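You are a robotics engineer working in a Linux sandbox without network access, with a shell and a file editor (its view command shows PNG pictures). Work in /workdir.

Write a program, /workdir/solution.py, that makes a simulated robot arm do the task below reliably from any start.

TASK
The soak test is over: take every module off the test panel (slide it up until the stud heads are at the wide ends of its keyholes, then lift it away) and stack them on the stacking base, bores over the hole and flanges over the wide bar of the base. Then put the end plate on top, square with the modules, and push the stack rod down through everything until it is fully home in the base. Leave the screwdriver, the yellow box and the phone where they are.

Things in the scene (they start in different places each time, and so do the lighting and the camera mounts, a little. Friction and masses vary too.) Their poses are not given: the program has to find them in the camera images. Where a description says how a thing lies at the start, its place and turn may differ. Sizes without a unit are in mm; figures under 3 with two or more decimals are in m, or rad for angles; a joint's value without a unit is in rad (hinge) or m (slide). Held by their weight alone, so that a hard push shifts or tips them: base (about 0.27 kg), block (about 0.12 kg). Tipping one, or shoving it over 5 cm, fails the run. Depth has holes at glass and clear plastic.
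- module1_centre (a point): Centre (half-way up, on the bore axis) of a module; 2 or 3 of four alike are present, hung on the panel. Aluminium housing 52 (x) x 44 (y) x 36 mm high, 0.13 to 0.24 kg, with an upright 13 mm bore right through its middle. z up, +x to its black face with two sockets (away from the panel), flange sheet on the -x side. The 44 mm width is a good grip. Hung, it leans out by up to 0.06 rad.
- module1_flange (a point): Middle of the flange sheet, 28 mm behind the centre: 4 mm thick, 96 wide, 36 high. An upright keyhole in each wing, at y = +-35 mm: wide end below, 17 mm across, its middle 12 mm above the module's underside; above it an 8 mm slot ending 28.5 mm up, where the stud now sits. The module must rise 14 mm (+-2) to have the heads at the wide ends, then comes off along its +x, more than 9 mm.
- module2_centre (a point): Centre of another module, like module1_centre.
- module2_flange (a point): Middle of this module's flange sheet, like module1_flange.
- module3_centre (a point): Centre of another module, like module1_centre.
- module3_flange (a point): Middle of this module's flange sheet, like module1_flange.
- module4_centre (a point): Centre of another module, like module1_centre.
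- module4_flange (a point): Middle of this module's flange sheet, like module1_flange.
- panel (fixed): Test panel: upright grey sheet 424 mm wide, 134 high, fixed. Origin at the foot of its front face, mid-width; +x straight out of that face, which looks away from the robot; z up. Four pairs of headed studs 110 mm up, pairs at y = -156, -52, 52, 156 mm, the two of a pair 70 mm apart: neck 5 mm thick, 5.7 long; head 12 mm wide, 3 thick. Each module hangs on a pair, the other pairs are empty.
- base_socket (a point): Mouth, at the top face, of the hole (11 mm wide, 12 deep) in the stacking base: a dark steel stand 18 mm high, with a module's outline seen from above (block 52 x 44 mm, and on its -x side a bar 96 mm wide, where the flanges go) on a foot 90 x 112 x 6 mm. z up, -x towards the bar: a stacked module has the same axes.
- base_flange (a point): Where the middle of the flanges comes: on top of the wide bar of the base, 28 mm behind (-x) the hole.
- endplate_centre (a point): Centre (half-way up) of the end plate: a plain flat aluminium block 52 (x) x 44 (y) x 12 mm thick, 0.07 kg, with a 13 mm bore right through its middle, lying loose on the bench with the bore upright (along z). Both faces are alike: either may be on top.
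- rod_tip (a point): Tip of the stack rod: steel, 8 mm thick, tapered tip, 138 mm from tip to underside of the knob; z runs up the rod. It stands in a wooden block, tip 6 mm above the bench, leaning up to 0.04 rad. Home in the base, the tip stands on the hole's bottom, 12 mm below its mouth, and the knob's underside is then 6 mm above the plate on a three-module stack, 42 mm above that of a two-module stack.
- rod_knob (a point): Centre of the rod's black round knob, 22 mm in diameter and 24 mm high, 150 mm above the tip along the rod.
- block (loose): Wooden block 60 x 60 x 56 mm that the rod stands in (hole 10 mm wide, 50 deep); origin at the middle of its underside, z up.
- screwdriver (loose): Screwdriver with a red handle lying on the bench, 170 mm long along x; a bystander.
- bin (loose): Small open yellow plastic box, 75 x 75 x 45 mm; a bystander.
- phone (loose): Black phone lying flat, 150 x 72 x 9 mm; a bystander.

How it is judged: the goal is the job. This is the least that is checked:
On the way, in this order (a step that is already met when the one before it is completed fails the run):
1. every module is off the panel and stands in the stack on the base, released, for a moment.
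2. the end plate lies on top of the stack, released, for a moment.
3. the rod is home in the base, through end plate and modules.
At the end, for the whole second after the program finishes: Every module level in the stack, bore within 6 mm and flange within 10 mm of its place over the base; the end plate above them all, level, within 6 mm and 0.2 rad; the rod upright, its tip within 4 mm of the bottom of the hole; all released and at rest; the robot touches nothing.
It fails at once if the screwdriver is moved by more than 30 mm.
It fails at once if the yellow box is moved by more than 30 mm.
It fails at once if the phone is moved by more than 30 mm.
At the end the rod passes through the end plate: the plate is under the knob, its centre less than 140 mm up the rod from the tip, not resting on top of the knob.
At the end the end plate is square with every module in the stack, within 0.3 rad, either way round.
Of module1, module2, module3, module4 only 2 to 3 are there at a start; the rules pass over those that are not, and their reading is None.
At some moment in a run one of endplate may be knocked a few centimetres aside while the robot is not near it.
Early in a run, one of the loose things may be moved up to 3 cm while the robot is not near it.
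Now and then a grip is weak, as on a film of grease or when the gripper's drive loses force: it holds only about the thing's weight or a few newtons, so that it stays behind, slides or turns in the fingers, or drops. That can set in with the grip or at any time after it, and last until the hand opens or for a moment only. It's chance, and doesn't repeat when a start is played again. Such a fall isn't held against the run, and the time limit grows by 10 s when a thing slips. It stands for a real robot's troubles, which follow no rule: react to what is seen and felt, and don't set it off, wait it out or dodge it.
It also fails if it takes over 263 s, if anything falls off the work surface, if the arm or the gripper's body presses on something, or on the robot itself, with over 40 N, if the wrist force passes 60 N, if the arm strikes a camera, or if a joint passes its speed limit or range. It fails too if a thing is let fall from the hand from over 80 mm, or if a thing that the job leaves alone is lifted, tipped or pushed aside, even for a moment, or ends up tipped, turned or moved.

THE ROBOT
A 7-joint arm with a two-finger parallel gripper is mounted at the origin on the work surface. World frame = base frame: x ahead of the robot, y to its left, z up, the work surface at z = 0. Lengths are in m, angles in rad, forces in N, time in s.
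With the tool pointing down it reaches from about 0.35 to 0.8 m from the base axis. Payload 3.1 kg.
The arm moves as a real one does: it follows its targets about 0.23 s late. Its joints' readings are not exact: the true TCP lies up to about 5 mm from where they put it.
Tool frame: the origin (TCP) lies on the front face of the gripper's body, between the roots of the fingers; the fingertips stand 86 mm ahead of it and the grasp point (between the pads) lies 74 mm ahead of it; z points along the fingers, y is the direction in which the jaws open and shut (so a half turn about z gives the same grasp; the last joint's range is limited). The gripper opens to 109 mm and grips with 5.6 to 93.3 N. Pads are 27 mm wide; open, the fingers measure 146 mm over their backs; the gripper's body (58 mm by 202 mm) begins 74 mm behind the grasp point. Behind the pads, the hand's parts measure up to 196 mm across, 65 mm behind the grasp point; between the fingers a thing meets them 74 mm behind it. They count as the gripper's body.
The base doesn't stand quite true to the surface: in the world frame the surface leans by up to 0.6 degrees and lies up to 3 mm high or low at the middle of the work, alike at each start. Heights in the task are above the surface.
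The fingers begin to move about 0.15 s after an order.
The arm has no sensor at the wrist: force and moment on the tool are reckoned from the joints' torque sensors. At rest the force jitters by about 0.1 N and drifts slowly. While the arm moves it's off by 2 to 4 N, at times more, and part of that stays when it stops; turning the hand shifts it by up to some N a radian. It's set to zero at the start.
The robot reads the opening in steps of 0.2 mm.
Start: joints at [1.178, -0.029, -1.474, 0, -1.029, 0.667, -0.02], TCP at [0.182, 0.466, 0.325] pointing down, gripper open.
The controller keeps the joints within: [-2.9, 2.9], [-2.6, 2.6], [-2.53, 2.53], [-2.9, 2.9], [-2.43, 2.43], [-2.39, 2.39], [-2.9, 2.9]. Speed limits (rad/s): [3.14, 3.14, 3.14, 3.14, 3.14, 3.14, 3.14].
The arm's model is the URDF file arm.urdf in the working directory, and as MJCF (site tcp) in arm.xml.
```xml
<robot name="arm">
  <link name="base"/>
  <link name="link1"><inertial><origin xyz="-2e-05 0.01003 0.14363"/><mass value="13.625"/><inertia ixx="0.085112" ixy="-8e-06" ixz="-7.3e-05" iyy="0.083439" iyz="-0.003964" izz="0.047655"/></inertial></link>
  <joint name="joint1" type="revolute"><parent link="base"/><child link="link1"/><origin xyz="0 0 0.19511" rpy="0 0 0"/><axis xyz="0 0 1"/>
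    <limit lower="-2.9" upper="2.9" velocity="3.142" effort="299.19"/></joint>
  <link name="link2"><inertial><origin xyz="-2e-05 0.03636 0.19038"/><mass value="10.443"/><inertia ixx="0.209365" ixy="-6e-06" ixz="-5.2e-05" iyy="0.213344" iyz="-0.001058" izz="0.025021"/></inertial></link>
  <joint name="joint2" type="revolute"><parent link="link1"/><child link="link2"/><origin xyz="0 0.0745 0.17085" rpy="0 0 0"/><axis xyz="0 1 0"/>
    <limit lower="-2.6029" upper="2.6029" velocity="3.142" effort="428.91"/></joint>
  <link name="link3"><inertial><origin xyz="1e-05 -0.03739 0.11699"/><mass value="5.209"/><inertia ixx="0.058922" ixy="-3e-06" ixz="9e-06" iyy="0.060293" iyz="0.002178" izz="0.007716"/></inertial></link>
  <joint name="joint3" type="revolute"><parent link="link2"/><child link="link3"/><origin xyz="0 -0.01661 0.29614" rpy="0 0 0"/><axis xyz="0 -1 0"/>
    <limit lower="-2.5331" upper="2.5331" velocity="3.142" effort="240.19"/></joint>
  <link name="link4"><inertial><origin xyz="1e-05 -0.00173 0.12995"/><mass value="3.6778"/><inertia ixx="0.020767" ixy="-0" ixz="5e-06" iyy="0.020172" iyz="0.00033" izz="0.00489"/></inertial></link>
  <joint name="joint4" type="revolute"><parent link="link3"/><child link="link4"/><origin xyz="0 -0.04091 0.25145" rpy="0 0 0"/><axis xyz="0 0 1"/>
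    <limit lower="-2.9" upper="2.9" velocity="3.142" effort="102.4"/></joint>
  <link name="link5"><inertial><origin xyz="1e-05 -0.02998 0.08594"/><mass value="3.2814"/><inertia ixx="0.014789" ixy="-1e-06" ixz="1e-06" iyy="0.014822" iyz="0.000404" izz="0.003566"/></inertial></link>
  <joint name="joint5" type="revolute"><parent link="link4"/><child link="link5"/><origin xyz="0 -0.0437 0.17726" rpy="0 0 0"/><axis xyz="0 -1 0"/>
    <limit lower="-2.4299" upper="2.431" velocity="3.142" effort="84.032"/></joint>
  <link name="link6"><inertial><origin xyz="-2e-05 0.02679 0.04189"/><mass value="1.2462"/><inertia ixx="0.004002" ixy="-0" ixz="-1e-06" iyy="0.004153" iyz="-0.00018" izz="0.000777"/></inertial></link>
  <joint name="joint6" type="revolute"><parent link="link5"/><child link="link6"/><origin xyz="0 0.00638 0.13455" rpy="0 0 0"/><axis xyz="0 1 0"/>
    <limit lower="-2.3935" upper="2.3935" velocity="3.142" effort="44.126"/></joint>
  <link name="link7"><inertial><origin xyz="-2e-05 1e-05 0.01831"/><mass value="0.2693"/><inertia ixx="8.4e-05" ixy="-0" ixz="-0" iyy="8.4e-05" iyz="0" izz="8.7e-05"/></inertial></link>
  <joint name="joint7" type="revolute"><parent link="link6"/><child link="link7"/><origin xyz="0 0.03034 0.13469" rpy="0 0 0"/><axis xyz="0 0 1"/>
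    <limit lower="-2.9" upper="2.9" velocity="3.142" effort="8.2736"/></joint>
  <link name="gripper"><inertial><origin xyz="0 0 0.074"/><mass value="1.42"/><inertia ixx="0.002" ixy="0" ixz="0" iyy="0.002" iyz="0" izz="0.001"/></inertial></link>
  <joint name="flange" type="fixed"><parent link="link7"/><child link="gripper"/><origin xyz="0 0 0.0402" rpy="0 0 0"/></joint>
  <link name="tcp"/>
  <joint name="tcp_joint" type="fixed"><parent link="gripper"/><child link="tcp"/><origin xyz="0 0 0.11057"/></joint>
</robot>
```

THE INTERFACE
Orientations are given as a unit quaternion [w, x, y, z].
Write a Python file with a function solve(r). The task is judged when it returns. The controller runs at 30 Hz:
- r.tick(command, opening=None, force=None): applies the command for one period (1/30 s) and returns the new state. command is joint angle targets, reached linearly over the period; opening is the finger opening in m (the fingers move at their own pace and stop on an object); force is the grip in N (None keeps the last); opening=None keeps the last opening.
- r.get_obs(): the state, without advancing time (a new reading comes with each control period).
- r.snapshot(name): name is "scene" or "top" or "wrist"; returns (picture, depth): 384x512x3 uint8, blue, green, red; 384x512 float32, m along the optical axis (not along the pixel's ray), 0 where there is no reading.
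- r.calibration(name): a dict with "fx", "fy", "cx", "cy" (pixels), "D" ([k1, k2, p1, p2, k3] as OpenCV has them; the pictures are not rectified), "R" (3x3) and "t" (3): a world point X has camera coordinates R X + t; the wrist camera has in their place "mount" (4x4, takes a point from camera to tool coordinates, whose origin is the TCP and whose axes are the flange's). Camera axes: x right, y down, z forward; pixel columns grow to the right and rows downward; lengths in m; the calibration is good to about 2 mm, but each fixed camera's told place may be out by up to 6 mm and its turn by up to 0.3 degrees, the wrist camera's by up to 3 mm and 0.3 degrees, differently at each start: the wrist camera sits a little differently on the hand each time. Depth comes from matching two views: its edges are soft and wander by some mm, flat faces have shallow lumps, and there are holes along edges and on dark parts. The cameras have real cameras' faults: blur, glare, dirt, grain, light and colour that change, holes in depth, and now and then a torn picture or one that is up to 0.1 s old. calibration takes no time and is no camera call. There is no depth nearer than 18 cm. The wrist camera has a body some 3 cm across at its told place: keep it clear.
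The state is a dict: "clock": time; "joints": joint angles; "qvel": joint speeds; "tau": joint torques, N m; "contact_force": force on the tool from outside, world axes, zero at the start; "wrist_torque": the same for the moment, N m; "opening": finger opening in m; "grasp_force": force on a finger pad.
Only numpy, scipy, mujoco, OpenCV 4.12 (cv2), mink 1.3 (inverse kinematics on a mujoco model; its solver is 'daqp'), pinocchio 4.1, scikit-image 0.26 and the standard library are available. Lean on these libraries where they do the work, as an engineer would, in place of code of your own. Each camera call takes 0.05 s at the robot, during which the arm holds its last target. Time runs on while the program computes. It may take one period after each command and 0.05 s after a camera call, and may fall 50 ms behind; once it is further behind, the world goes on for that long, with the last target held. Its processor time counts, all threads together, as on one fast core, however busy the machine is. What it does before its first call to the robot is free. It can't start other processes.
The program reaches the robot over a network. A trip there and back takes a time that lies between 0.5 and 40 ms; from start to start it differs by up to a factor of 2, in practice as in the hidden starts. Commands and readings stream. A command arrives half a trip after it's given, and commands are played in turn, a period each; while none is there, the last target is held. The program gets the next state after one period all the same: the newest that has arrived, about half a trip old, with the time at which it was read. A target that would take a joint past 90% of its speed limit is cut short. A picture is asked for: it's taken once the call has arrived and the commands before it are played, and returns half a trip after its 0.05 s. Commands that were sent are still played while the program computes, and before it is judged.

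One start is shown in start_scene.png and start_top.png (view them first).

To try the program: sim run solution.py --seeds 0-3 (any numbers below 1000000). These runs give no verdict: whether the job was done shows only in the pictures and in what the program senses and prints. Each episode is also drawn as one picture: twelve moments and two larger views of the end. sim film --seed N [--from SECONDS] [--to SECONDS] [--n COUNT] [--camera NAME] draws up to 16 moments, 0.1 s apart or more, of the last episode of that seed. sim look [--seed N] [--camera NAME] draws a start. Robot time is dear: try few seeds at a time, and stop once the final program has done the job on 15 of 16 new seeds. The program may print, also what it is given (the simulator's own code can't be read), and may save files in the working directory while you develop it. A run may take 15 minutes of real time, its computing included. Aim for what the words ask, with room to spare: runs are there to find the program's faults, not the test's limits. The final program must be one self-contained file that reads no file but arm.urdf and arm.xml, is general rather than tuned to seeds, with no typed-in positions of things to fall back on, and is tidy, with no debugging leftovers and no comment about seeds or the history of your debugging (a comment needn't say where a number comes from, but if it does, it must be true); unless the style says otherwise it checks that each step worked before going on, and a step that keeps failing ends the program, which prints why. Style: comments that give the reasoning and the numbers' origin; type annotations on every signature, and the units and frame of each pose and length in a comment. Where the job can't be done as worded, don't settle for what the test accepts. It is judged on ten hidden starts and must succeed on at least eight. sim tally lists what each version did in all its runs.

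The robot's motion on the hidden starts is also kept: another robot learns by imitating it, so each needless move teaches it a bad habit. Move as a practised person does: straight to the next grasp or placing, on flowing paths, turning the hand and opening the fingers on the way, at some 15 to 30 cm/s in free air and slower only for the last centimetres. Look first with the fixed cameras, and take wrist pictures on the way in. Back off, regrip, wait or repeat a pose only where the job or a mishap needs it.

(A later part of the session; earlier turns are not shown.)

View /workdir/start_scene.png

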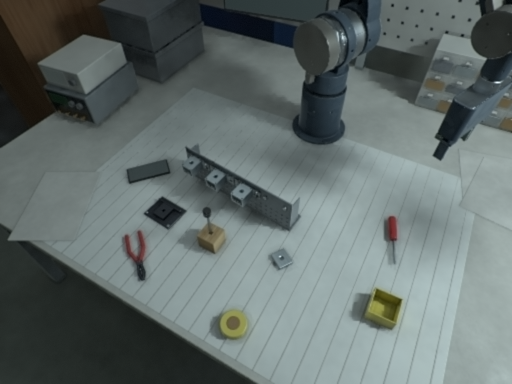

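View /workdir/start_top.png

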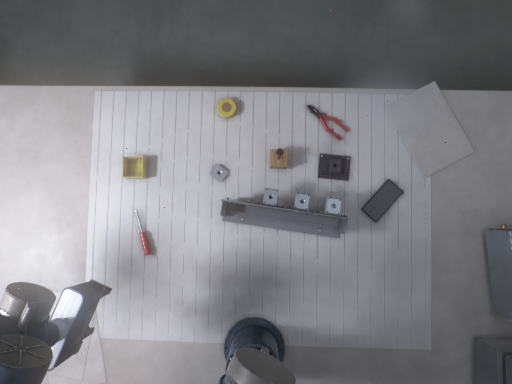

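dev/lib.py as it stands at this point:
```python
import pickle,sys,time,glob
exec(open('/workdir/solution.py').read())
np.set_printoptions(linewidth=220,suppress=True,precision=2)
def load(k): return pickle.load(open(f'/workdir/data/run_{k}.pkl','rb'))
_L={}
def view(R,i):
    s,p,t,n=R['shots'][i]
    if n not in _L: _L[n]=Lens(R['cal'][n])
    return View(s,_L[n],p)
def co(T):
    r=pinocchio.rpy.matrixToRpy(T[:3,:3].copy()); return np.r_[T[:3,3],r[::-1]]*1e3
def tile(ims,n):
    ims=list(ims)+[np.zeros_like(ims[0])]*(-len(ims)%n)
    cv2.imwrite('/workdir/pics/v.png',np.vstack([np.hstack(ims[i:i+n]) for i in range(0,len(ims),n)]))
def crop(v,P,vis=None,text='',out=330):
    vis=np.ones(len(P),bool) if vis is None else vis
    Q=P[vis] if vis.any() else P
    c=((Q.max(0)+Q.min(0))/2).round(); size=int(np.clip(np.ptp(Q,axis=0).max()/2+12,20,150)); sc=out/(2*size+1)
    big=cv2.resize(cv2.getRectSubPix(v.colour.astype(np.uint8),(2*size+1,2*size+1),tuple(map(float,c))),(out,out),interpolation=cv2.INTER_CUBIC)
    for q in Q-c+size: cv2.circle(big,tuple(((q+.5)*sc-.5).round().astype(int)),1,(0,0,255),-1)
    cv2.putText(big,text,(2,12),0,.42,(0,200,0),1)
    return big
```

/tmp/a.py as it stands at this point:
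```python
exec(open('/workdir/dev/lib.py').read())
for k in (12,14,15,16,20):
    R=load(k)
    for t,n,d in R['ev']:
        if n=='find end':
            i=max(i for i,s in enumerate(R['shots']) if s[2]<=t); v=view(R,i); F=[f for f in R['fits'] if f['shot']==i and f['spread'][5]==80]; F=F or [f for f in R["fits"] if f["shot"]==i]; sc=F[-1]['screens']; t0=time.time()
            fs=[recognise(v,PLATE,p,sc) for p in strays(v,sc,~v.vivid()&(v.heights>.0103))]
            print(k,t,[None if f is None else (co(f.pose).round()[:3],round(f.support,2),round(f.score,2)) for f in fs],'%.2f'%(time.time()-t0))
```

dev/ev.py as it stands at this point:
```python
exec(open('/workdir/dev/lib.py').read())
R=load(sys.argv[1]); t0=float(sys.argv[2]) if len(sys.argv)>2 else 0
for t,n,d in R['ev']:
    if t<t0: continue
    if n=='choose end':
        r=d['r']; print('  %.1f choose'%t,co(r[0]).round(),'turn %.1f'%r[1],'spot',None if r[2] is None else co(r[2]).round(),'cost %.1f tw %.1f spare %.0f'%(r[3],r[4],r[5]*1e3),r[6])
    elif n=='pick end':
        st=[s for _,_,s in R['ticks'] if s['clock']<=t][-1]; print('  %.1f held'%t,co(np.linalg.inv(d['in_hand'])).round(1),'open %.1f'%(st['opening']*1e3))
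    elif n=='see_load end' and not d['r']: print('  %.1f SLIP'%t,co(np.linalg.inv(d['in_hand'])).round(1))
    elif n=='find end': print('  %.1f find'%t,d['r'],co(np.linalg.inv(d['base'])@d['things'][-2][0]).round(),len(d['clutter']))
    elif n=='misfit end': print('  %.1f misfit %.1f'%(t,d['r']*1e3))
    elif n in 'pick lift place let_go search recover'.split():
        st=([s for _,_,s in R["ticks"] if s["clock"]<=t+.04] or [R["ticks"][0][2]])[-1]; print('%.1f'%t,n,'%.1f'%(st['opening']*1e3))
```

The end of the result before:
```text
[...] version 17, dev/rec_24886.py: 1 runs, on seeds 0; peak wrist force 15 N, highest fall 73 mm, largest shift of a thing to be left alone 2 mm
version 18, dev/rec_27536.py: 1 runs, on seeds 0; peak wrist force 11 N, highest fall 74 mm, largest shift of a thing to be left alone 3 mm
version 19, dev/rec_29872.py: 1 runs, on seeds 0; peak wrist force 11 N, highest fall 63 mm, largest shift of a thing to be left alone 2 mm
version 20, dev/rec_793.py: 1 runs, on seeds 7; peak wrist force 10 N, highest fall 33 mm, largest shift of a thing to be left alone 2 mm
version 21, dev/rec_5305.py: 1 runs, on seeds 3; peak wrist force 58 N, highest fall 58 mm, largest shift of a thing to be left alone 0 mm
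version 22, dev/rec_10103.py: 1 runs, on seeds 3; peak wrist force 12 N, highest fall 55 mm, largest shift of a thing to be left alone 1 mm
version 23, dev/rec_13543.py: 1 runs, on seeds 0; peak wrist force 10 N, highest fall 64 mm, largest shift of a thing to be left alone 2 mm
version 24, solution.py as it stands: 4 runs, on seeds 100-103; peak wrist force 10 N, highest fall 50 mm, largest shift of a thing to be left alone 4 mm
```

```bash
cd /workdir && sim run solution.py --seeds 104-109
```

```text
seed 104: ran (52.17 s, 0.41 s of it while the program computed)
  peaks (forces smoothed over 0.04 s; joint_speed as a share of its limit): {'wrist_N': 10.12, 'joint_speed': 0.47}
  printed:
    module: 1.3 mm from its seat
    module: 1.0 mm from its seat
    end plate: 0.6 mm from its seat
    rod: it must wait, as the end plate is no longer on the stack
    end plate: found 6 mm up, tilted by 0.00 rad
    module: 0.7 mm from its seat
    end plate: 0.3 mm from its seat
    rod: 0.3 mm from its seat
    end plate: 0.8 mm from its seat
    done: the stack is built and the rod is home
seed 105: ran (37.58 s, 0.23 s of it while the program computed)
  peaks (forces smoothed over 0.04 s; joint_speed as a share of its limit): {'wrist_N': 10.62, 'joint_speed': 0.35}
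  printed:
    module: 2.5 mm from its seat
    module: 0.9 mm from its seat
    end plate: 0.3 mm from its seat
    rod: 0.4 mm from its seat
    end plate: 0.6 mm from its seat
    done: the stack is built and the rod is home
seed 106: ran (39.41 s, 0.24 s of it while the program computed)
  peaks (forces smoothed over 0.04 s; joint_speed as a share of its limit): {'wrist_N': 10.59, 'joint_speed': 0.31}
  printed:
    module: it did not rise with the fingers
    module: 0.8 mm from its seat
    module: 0.8 mm from its seat
    end plate: 1.1 mm from its seat
    rod: 0.5 mm from its seat
    end plate: 1.5 mm from its seat
    done: the stack is built and the rod is home
seed 107: ran (57.94 s, 0.29 s of it while the program computed)
  peaks (forces smoothed over 0.04 s; joint_speed as a share of its limit): {'wrist_N': 10.86, 'joint_speed': 0.23}
  printed:
    module: 1.3 mm from its seat
    module: 1.3 mm from its seat
    module: 1.4 mm from its seat
    end plate: 1.5 mm from its seat
    rod: 5.8 mm from its seat
    rod: it slipped out of the fingers
    rod: 1.7 mm from its seat
    end plate: 2.1 mm from its seat
    done: the stack is built and the rod is home
seed 108: ran (62.93 s, 0.32 s of it while the program computed)
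  peaks (forces smoothed over 0.04 s; joint_speed as a share of its limit): {'wrist_N': 9.04, 'joint_speed': 0.48}
  printed:
    module: the grip has gone weak
    module: 0.8 mm from its seat
    module: 0.9 mm from its seat
    module: 1.0 mm from its seat
    end plate: 0.9 mm from its seat
    rod: it must wait, as the end plate is no longer on the stack
    end plate: found 5 mm up, tilted by 0.00 rad
    module: 0.9 mm from its seat
    end plate: 1.3 mm from its seat
    rod: 0.3 mm from its seat
    end plate: 0.5 mm from its seat
    done: the stack is built and the rod is home
seed 109: ran (43.43 s, 0.22 s of it while the program computed)
  peaks (forces smoothed over 0.04 s; joint_speed as a share of its limit): {'wrist_N': 9.27, 'joint_speed': 0.21}
  printed:
    module: 1.2 mm from its seat
    module: 1.1 mm from its seat
    module: 1.8 mm from its seat
    end plate: 0.7 mm from its seat
    rod: 0.9 mm from its seat
    end plate: 0.7 mm from its seat
    done: the stack is built and the rod is home
seed 104 drawn, picture: /workdir/pics/film_76_104.png
seed 105 drawn, picture: /workdir/pics/film_76_105.png
seed 106 drawn, picture: /workdir/pics/film_76_106.png
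seed 107 drawn, picture: /workdir/pics/film_76_107.png
seed 108 drawn, picture: /workdir/pics/film_76_108.png
seed 109 drawn, picture: /workdir/pics/film_76_109.png
6 run
```

```bash
cd /workdir && cat > dev/ends.py <<'EOF'
import sys,cv2,glob,numpy as np
rows=[]
for s in sys.argv[1:]:
    im=cv2.imread(sorted(glob.glob(f'/workdir/pics/film_*_{s}.png'))[-1])
    w=cv2.resize(im[820:980,240:400],(450,450),interpolation=cv2.INTER_CUBIC); cv2.putText(w,s,(5,25),0,.9,(0,0,255),2)
    rows.append(np.hstack([np.vstack([im[:225,:300],im[450:675,900:]]),w]))
rows+=[np.zeros_like(rows[0])]*(len(rows)%2)
cv2.imwrite('/workdir/pics/v.png',np.vstack([np.hstack(rows[i:i+2]) for i in range(0,len(rows),2)]))
EOF
python3 dev/ends.py 104 105 106 107 108 109; sim film --seed 107 --from 46 --to 58 --n 12 --camera wrist
```

View /workdir/pics/v.png

```text
picture: /workdir/pics/part_9_107.png
```

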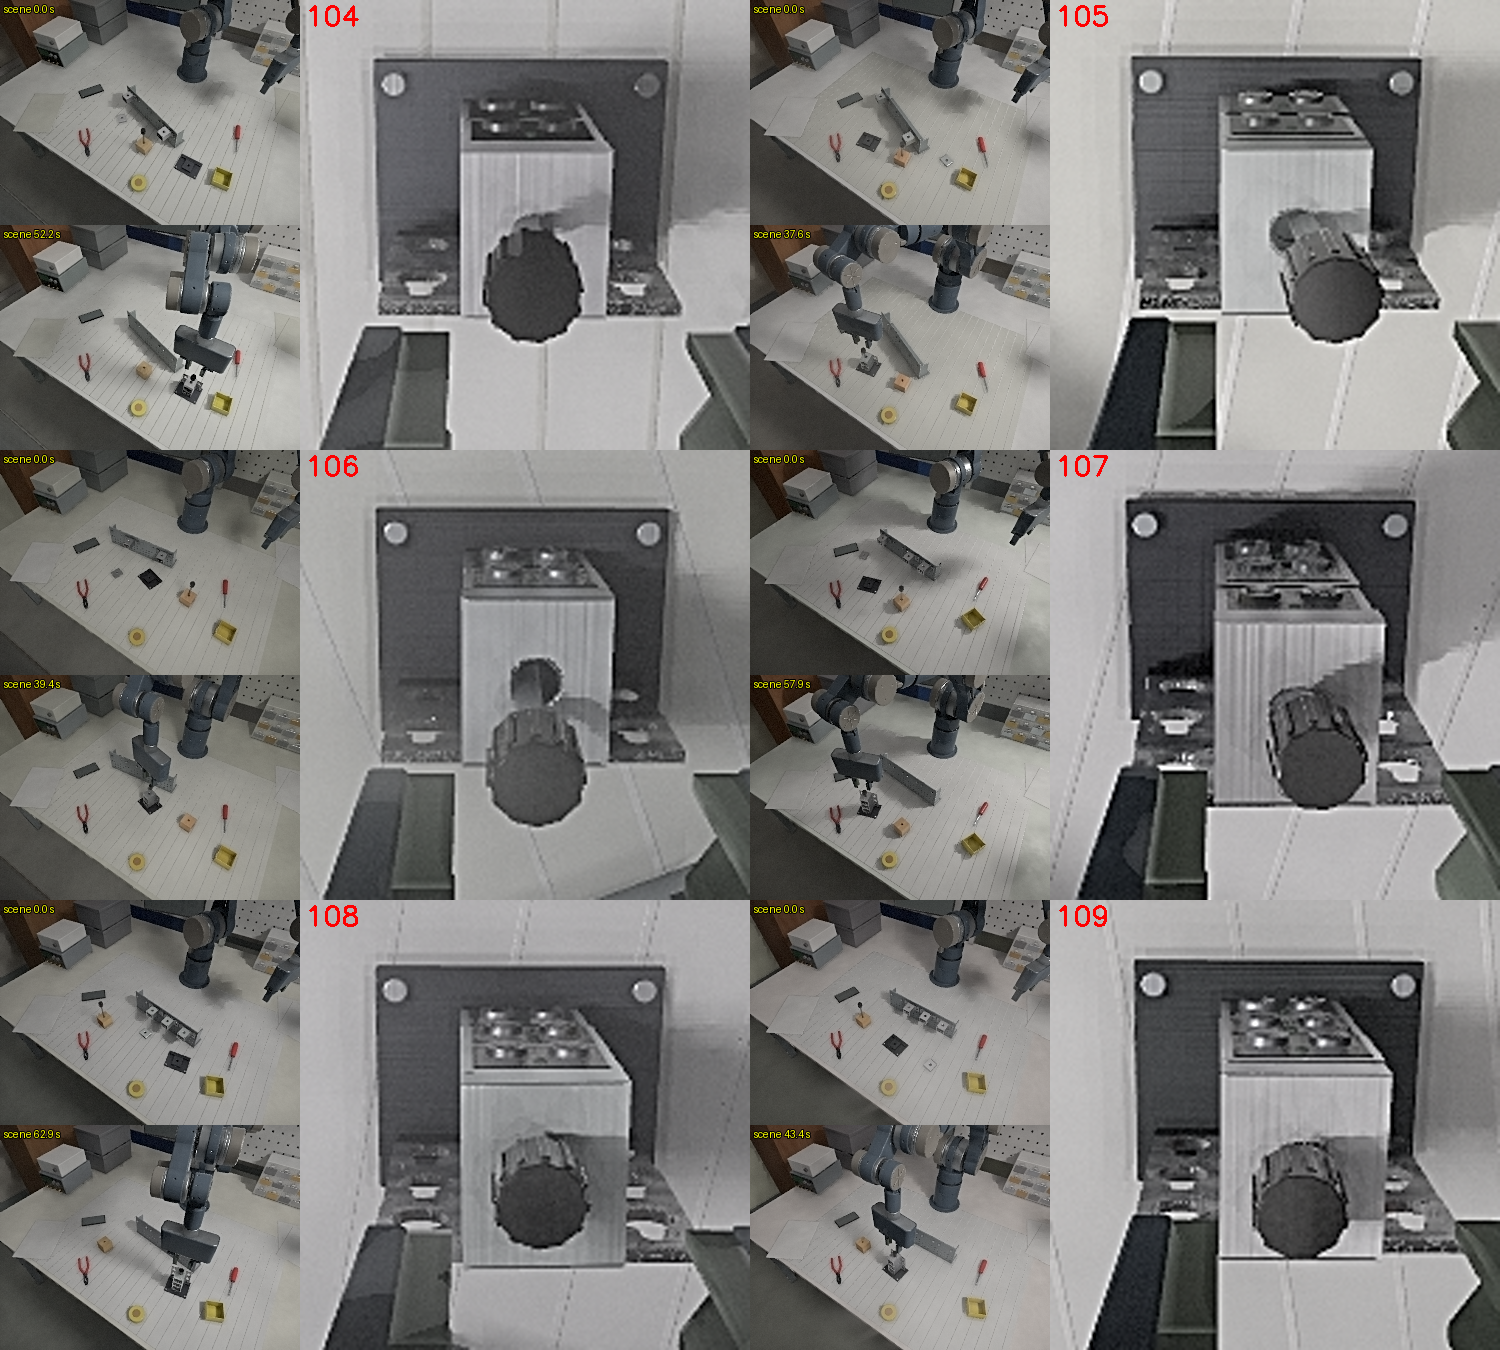

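View /workdir/pics/part_9_107.png

```bash
cd /workdir && python3 - <<'EOF'
exec(open('/workdir/dev/lib.py').read())
for k in range(12,34):
    try: R=load(k)
    except Exception: continue
    ev=R['ev']; idx=[i for i,e in enumerate(ev) if e[1]=='let_go end']
    if not idx: continue
    out=[]
    for t,n,d in ev[idx[-1]:]:
        if n=='misfit end':
            i=max(i for i,s in enumerate(R['shots']) if s[2]<=t); v=view(R,i); b=d['base']
            P=v.points(v.window(carry(b,np.outer([.1,.3],UP)),30)); x,y,z=carry(np.linalg.inv(b),P).T
            K=P[(np.hypot(x,y)<.014)&(z>.135)&(z<.29)]; h=v.height_of(K)
            out.append((round(d['r']*1e3,1),len(K),np.percentile(h,[20,50,80]).round(4)*1e3 if len(K) else 0,round((v.height_of(v.eye)-.168)*1e3)))
    print(k,len(ev[idx[-1]][2]['things'])-2,out)
EOF
```

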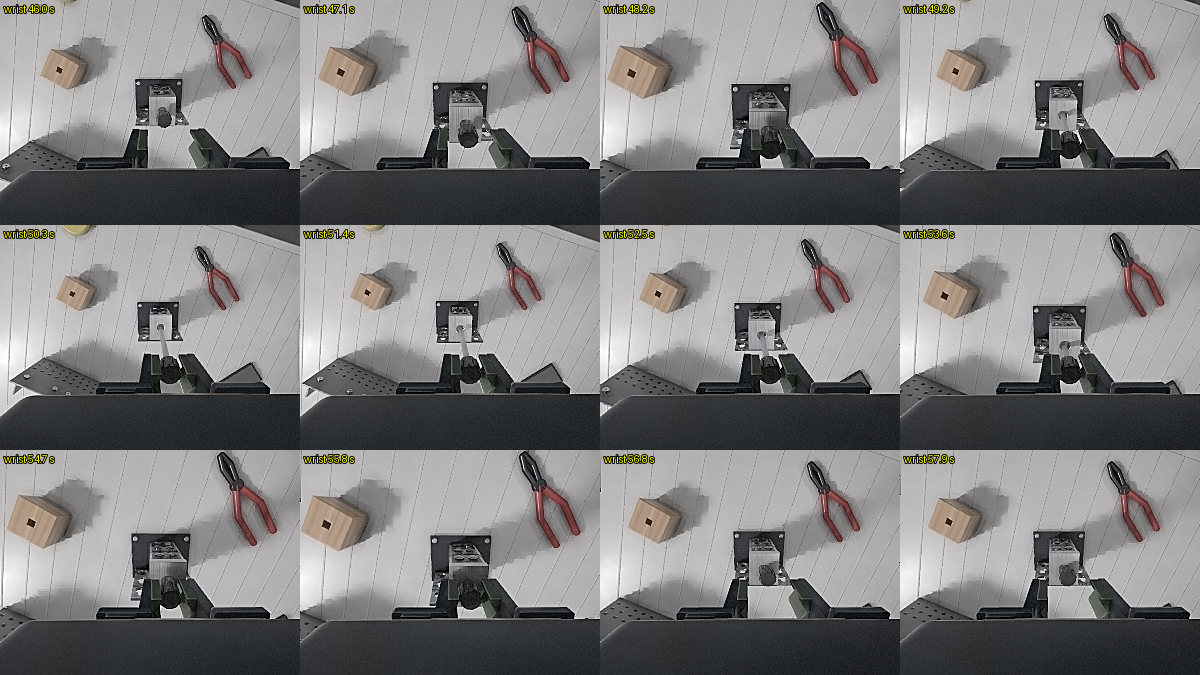

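```text
12 2 []
13 3 [(0.6, 894, array([161.8, 167. , 167.7]), 180), (np.float64(1.2), 906, array([161.6, 167. , 167.7]), 180)]
14 2 [(0.9, 583, array([166.5, 167.1, 167.7]), 189), (np.float64(2.6), 573, array([166.5, 167.1, 167.7]), 189)]
15 2 [(0.7, 974, array([162.2, 167. , 167.8]), 185), (np.float64(0.7), 947, array([162.7, 167.1, 167.8]), 185)]
16 2 [(0.1, 795, array([165.6, 167.8, 168.4]), 190), (np.float64(0.4), 798, array([165.5, 167.8, 168.4]), 190)]
17 2 [(1.1, 756, array([166.2, 167. , 167.5]), 189), (np.float64(1.5), 842, array([165.1, 166.8, 167.5]), 189)]
18 3 [(0.3, 1013, array([163.6, 167.4, 168.2]), 187), (np.float64(1.0), 1015, array([163.6, 167.4, 168.2]), 187)]
19 2 [(0.0, 611, array([166.7, 167.8, 168.4]), 190), (np.float64(0.8), 611, array([166.8, 167.8, 168.4]), 190)]
20 2 [(1.0, 838, array([164. , 167.1, 167.8]), 178), (np.float64(1.4), 845, array([164. , 167.1, 167.8]), 178)]
21 2 []
22 2 [(0.6, 946, array([165.5, 167.2, 167.8]), 186), (np.float64(2.0), 938, array([165.6, 167.2, 167.8]), 186)]
23 2 []
24 2 []
25 2 [(0.1, 975, array([164.9, 167.6, 168.3]), 191), (np.float64(1.3), 977, array([164.9, 167.6, 168.3]), 191)]
26 2 []
27 2 [(0.1, 653, array([167.2, 167.9, 168.4]), 188), (np.float64(1.6), 656, array([167.2, 167.9, 168.4]), 188)]
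28 2 []
29 2 [(0.9, 274, array([163. , 167.7, 168.4]), 56), (np.float64(1.8), 375, array([159.1, 167.1, 168.3]), 56)]
30 2 [(inf, 672, array([166.2, 166.8, 167.3]), 180), (1.2, 556, array([166.4, 167. , 167.5]), 193), (np.float64(2.2), 550, array([166.5, 167. , 167.5]), 193)]
31 3 []
32 3 [(0.6, 747, array([163. , 166.9, 167.7]), 190), (np.float64(1.7), 773, array([162.1, 166.8, 167.7]), 190)]
33 2 [(0.1, 688, array([167.2, 167.8, 168.4]), 178), (np.float64(0.9), 784, array([167. , 167.7, 168.3]), 178)]
```

```bash
cd /workdir && sim run solution.py --seeds 110-115; python3 dev/ends.py 110 111 112 113 114 115; sim tally | tail -1
```

View /workdir/pics/v.png

```text
seed 110: ran (68.01 s, 0.44 s of it while the program computed)
  peaks (forces smoothed over 0.04 s; joint_speed as a share of its limit): {'wrist_N': 10.03, 'joint_speed': 0.48}
  printed:
    module: 1.5 mm from its seat
    module: 2.5 mm from its seat
    module: the grip has gone weak
    module: 1.0 mm from its seat
    end plate: 1.3 mm from its seat
    end plate: not on the stack
    module: 1.0 mm from its seat
    rod: the stack is not ready for it
    end plate: found 6 mm up, tilted by 0.00 rad
    module: 0.8 mm from its seat
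    end plate: 1.3 mm from its seat
    rod: 0.6 mm from its seat
    end plate: 1.6 mm from its seat
    done: the stack is built and the rod is home
seed 111: ran (46.43 s, 0.25 s of it while the program computed)
  peaks (forces smoothed over 0.04 s; joint_speed as a share of its limit): {'wrist_N': 11.31, 'joint_speed': 0.37}
  printed:
    module: 0.6 mm from its seat
    module: 0.9 mm from its seat
    module: 0.6 mm from its seat
    end plate: 0.6 mm from its seat
    rod: 0.3 mm from its seat
    end plate: 0.5 mm from its seat
    done: the stack is built and the rod is home
seed 112: ran (57.7 s, 0.45 s of it while the program computed)
  peaks (forces smoothed over 0.04 s; joint_speed as a share of its limit): {'wrist_N': 11.93, 'joint_speed': 0.47}
  printed:
    module: 0.8 mm from its seat
    module: 1.4 mm from its seat
    end plate: 0.9 mm from its seat
    end plate: not on the stack
    module: 0.6 mm from its seat
    rod: the stack is not ready for it
    end plate: found 5 mm up, tilted by 0.00 rad
    module: 0.8 mm from its seat
    end plate: 1.8 mm from its seat
    rod: 0.8 mm from its seat
    end plate: 0.7 mm from its seat
    done: the stack is built and the rod is home
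seed 113: ran (39.59 s, 0.28 s of it while the program computed)
  peaks (forces smoothed over 0.04 s; joint_speed as a share of its limit): {'wrist_N': 10.65, 'joint_speed': 0.18}
  printed:
    module: 0.8 mm from its seat
    module: 0.9 mm from its seat
    end plate: 1.7 mm from its seat
    rod: 0.0 mm from its seat
    end plate: 1.1 mm from its seat
    done: the stack is built and the rod is home
seed 114: ran (44.03 s, 0.2 s of it while the program computed)
  peaks (forces smoothed over 0.04 s; joint_speed as a share of its limit): {'wrist_N': 13.76, 'joint_speed': 0.45}
  printed:
    module: 1.4 mm from its seat
    module: 0.8 mm from its seat
    module: 1.1 mm from its seat
    end plate: 1.5 mm from its seat
    rod: 0.6 mm from its seat
    end plate: 0.9 mm from its seat
    done: the stack is built and the rod is home
seed 115: ran (35.28 s, 0.25 s of it while the program computed)
  peaks (forces smoothed over 0.04 s; joint_speed as a share of its limit): {'wrist_N': 11.04, 'joint_speed': 0.38}
  printed:
    module: 0.5 mm from its seat
    module: 0.9 mm from its seat
    end plate: 0.9 mm from its seat
    rod: 0.2 mm from its seat
    end plate: 1.7 mm from its seat
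    done: the stack is built and the rod is home
seed 110 drawn, picture: /workdir/pics/film_82_110.png
seed 111 drawn, picture: /workdir/pics/film_82_111.png
seed 112 drawn, picture: /workdir/pics/film_82_112.png
seed 113 drawn, picture: /workdir/pics/film_82_113.png
seed 114 drawn, picture: /workdir/pics/film_82_114.png
seed 115 drawn, picture: /workdir/pics/film_82_115.png
6 run
version 24, solution.py as it stands: 16 runs, on seeds 100-115; peak wrist force 14 N, highest fall 86 mm, largest shift of a thing to be left alone 4 mm
```

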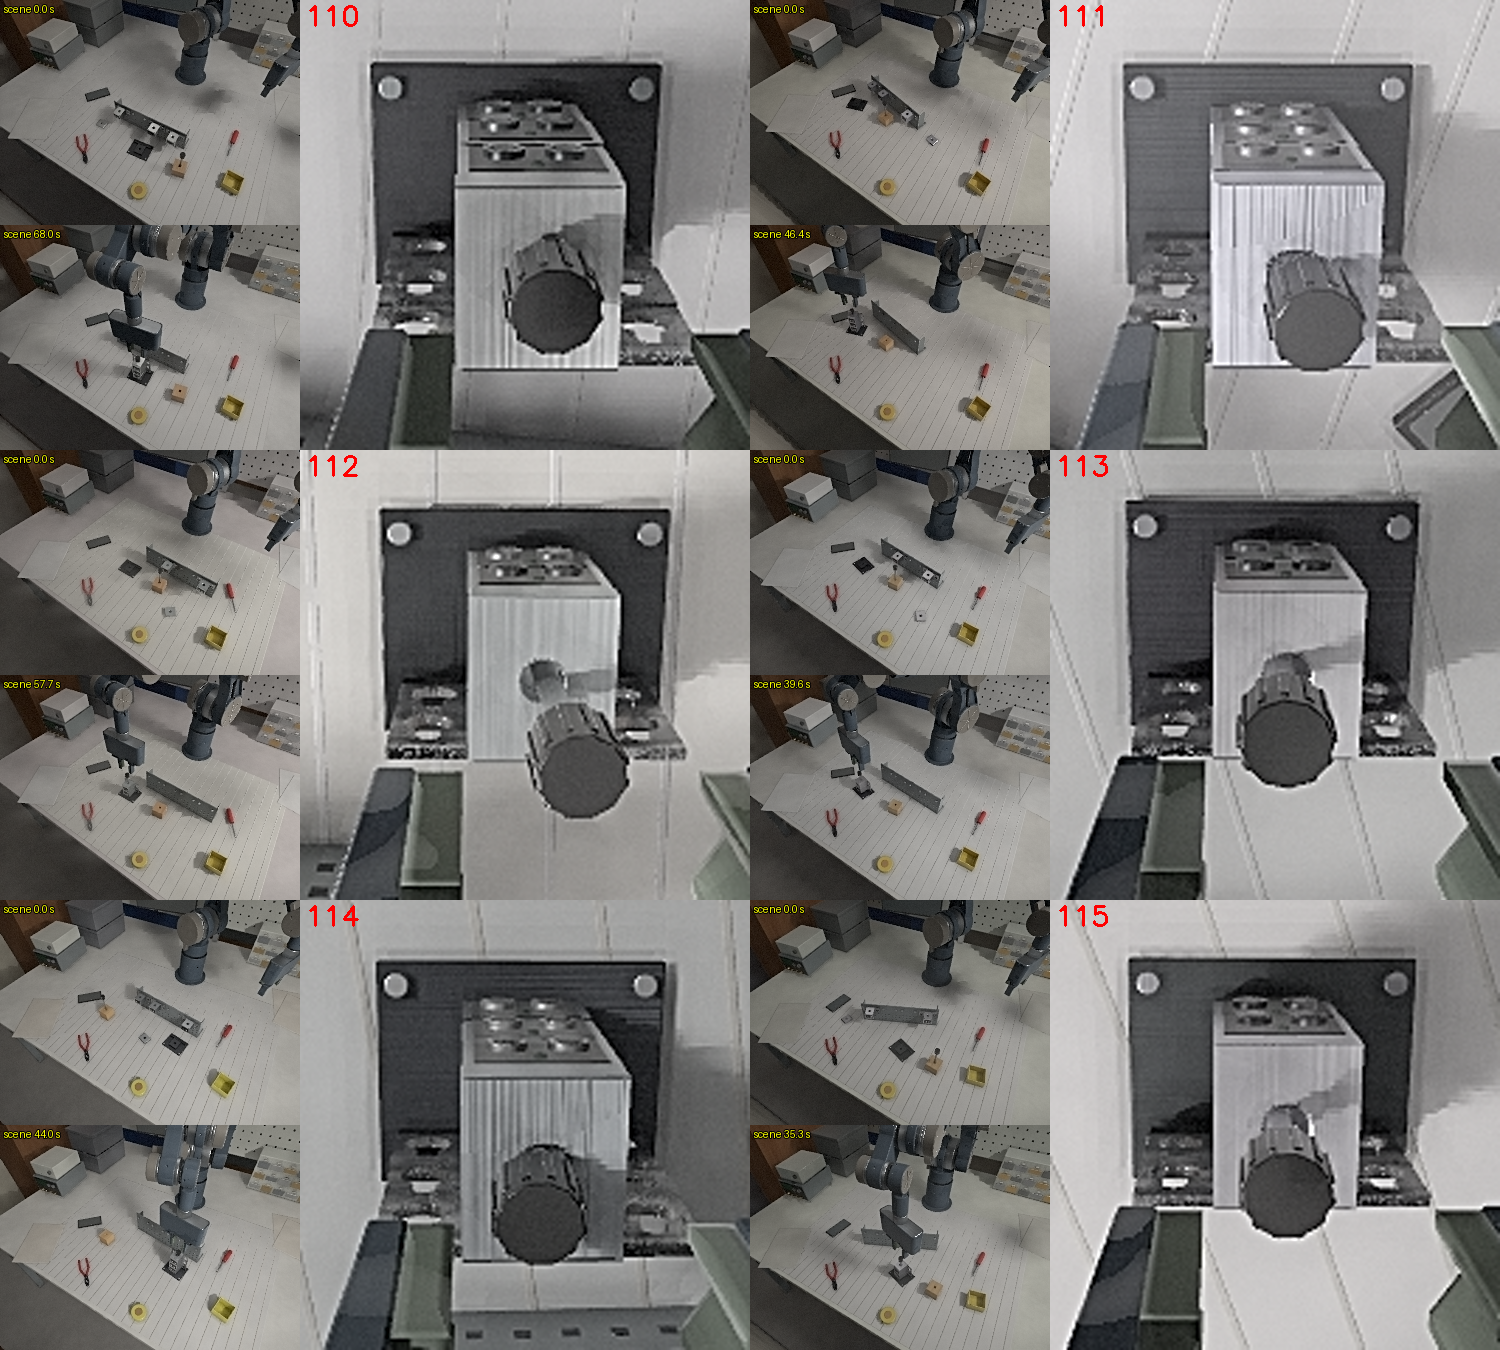

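```bash
cd /workdir && sim film --seed 110 --from 33 --to 43 --n 16; sim film --seed 108 --from 35 --to 45 --n 16; ls -t pics | head -2; grep -n "open(\|from_xml\|import " solution.py; wc -l solution.py
```

```text
picture: /workdir/pics/part_10_110.png
picture: /workdir/pics/part_11_108.png
part_11_108.png
part_10_110.png
12:from collections import Counter, deque
13:from collections.abc import Callable, Iterable, Sequence
14:from dataclasses import dataclass, field, replace
15:from itertools import product
16:from typing import Any
18:import cv2
19:import mink
20:import mujoco
21:import numpy as np
22:import pinocchio
23:from scipy.spatial import KDTree
24:from scipy.spatial.transform import Rotation
1967:    arm = Arm(r, mujoco.MjModel.from_xml_path("arm.xml"))
1982 solution.py
```

View /workdir/pics/part_10_110.png

View /workdir/pics/part_11_108.png

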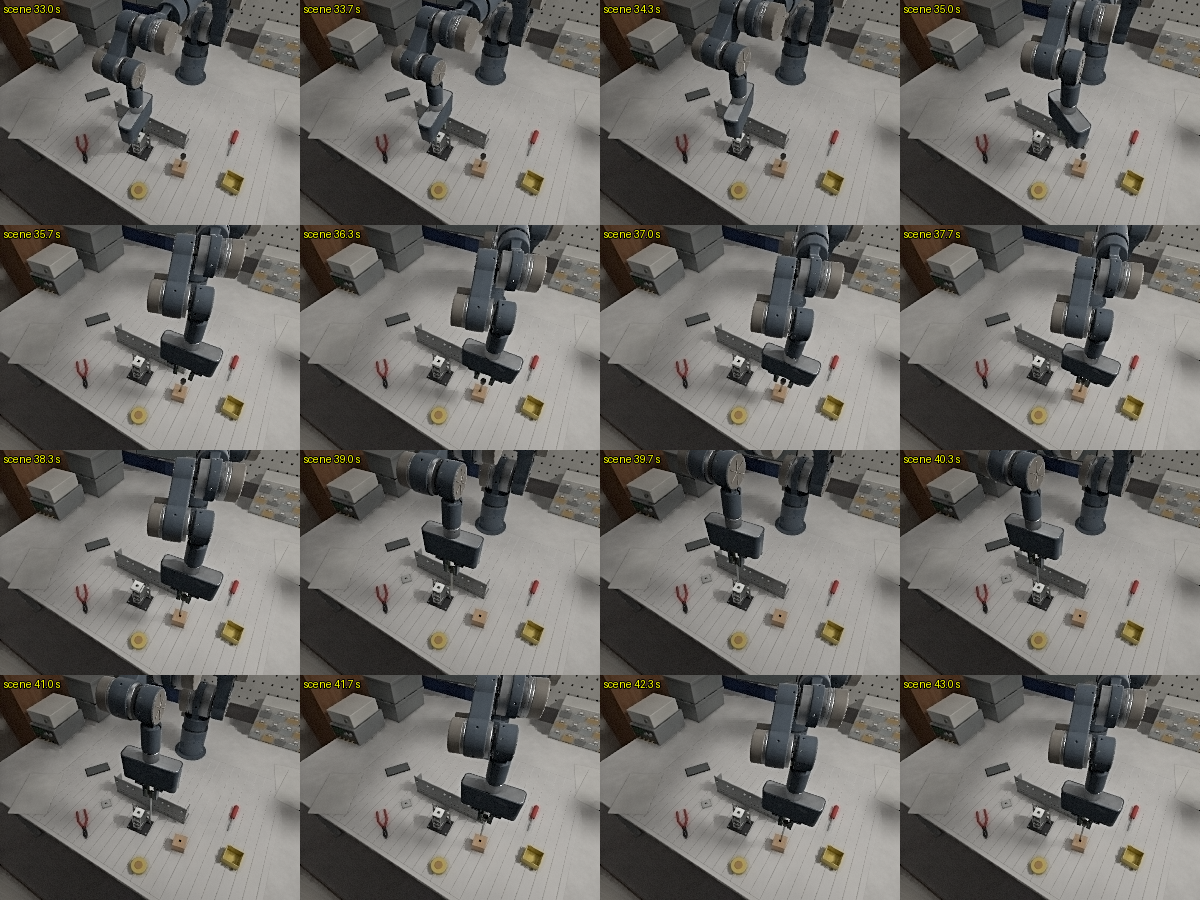

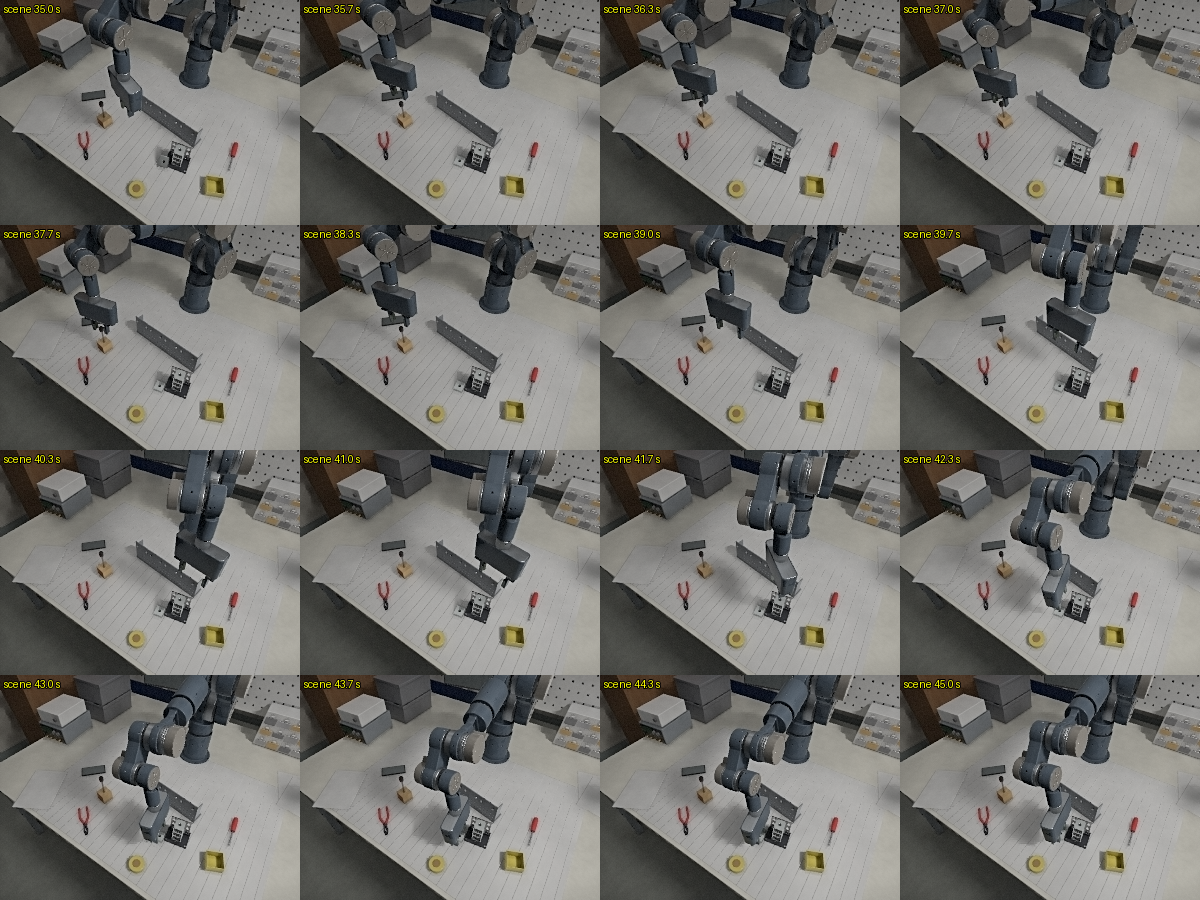

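```bash
cd /workdir && sim film --seed 108 --from 32.8 --to 35 --n 12
```

View /workdir/pics/part_12_108.png

```text
picture: /workdir/pics/part_12_108.png
```

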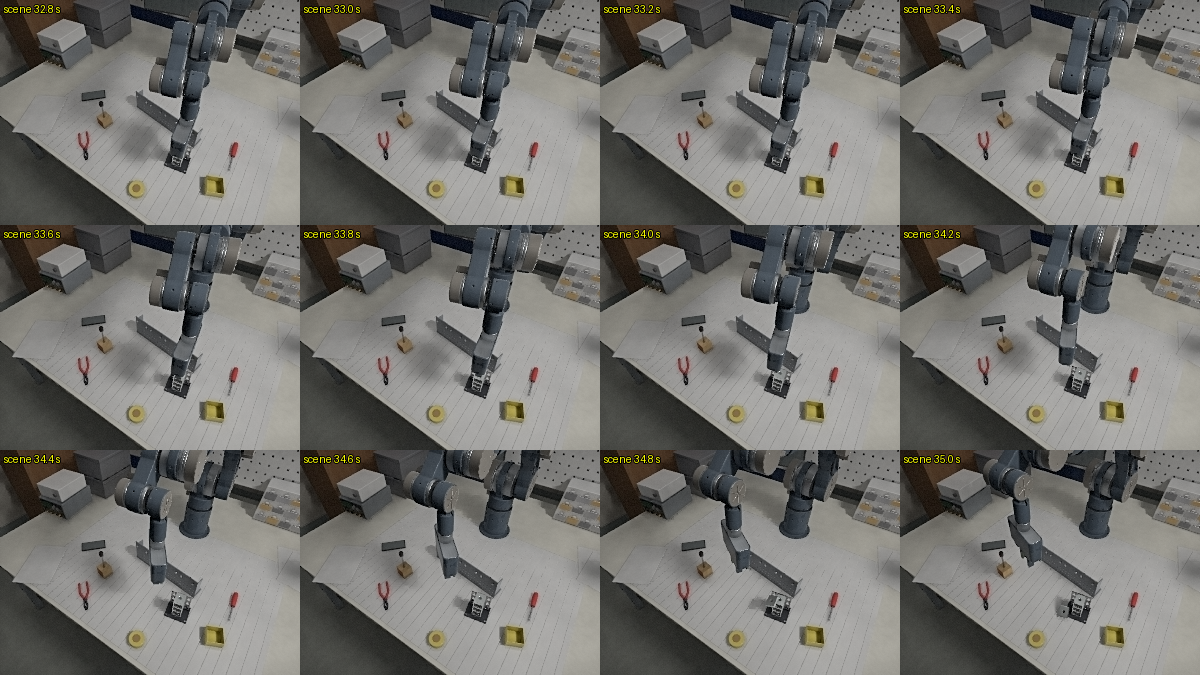

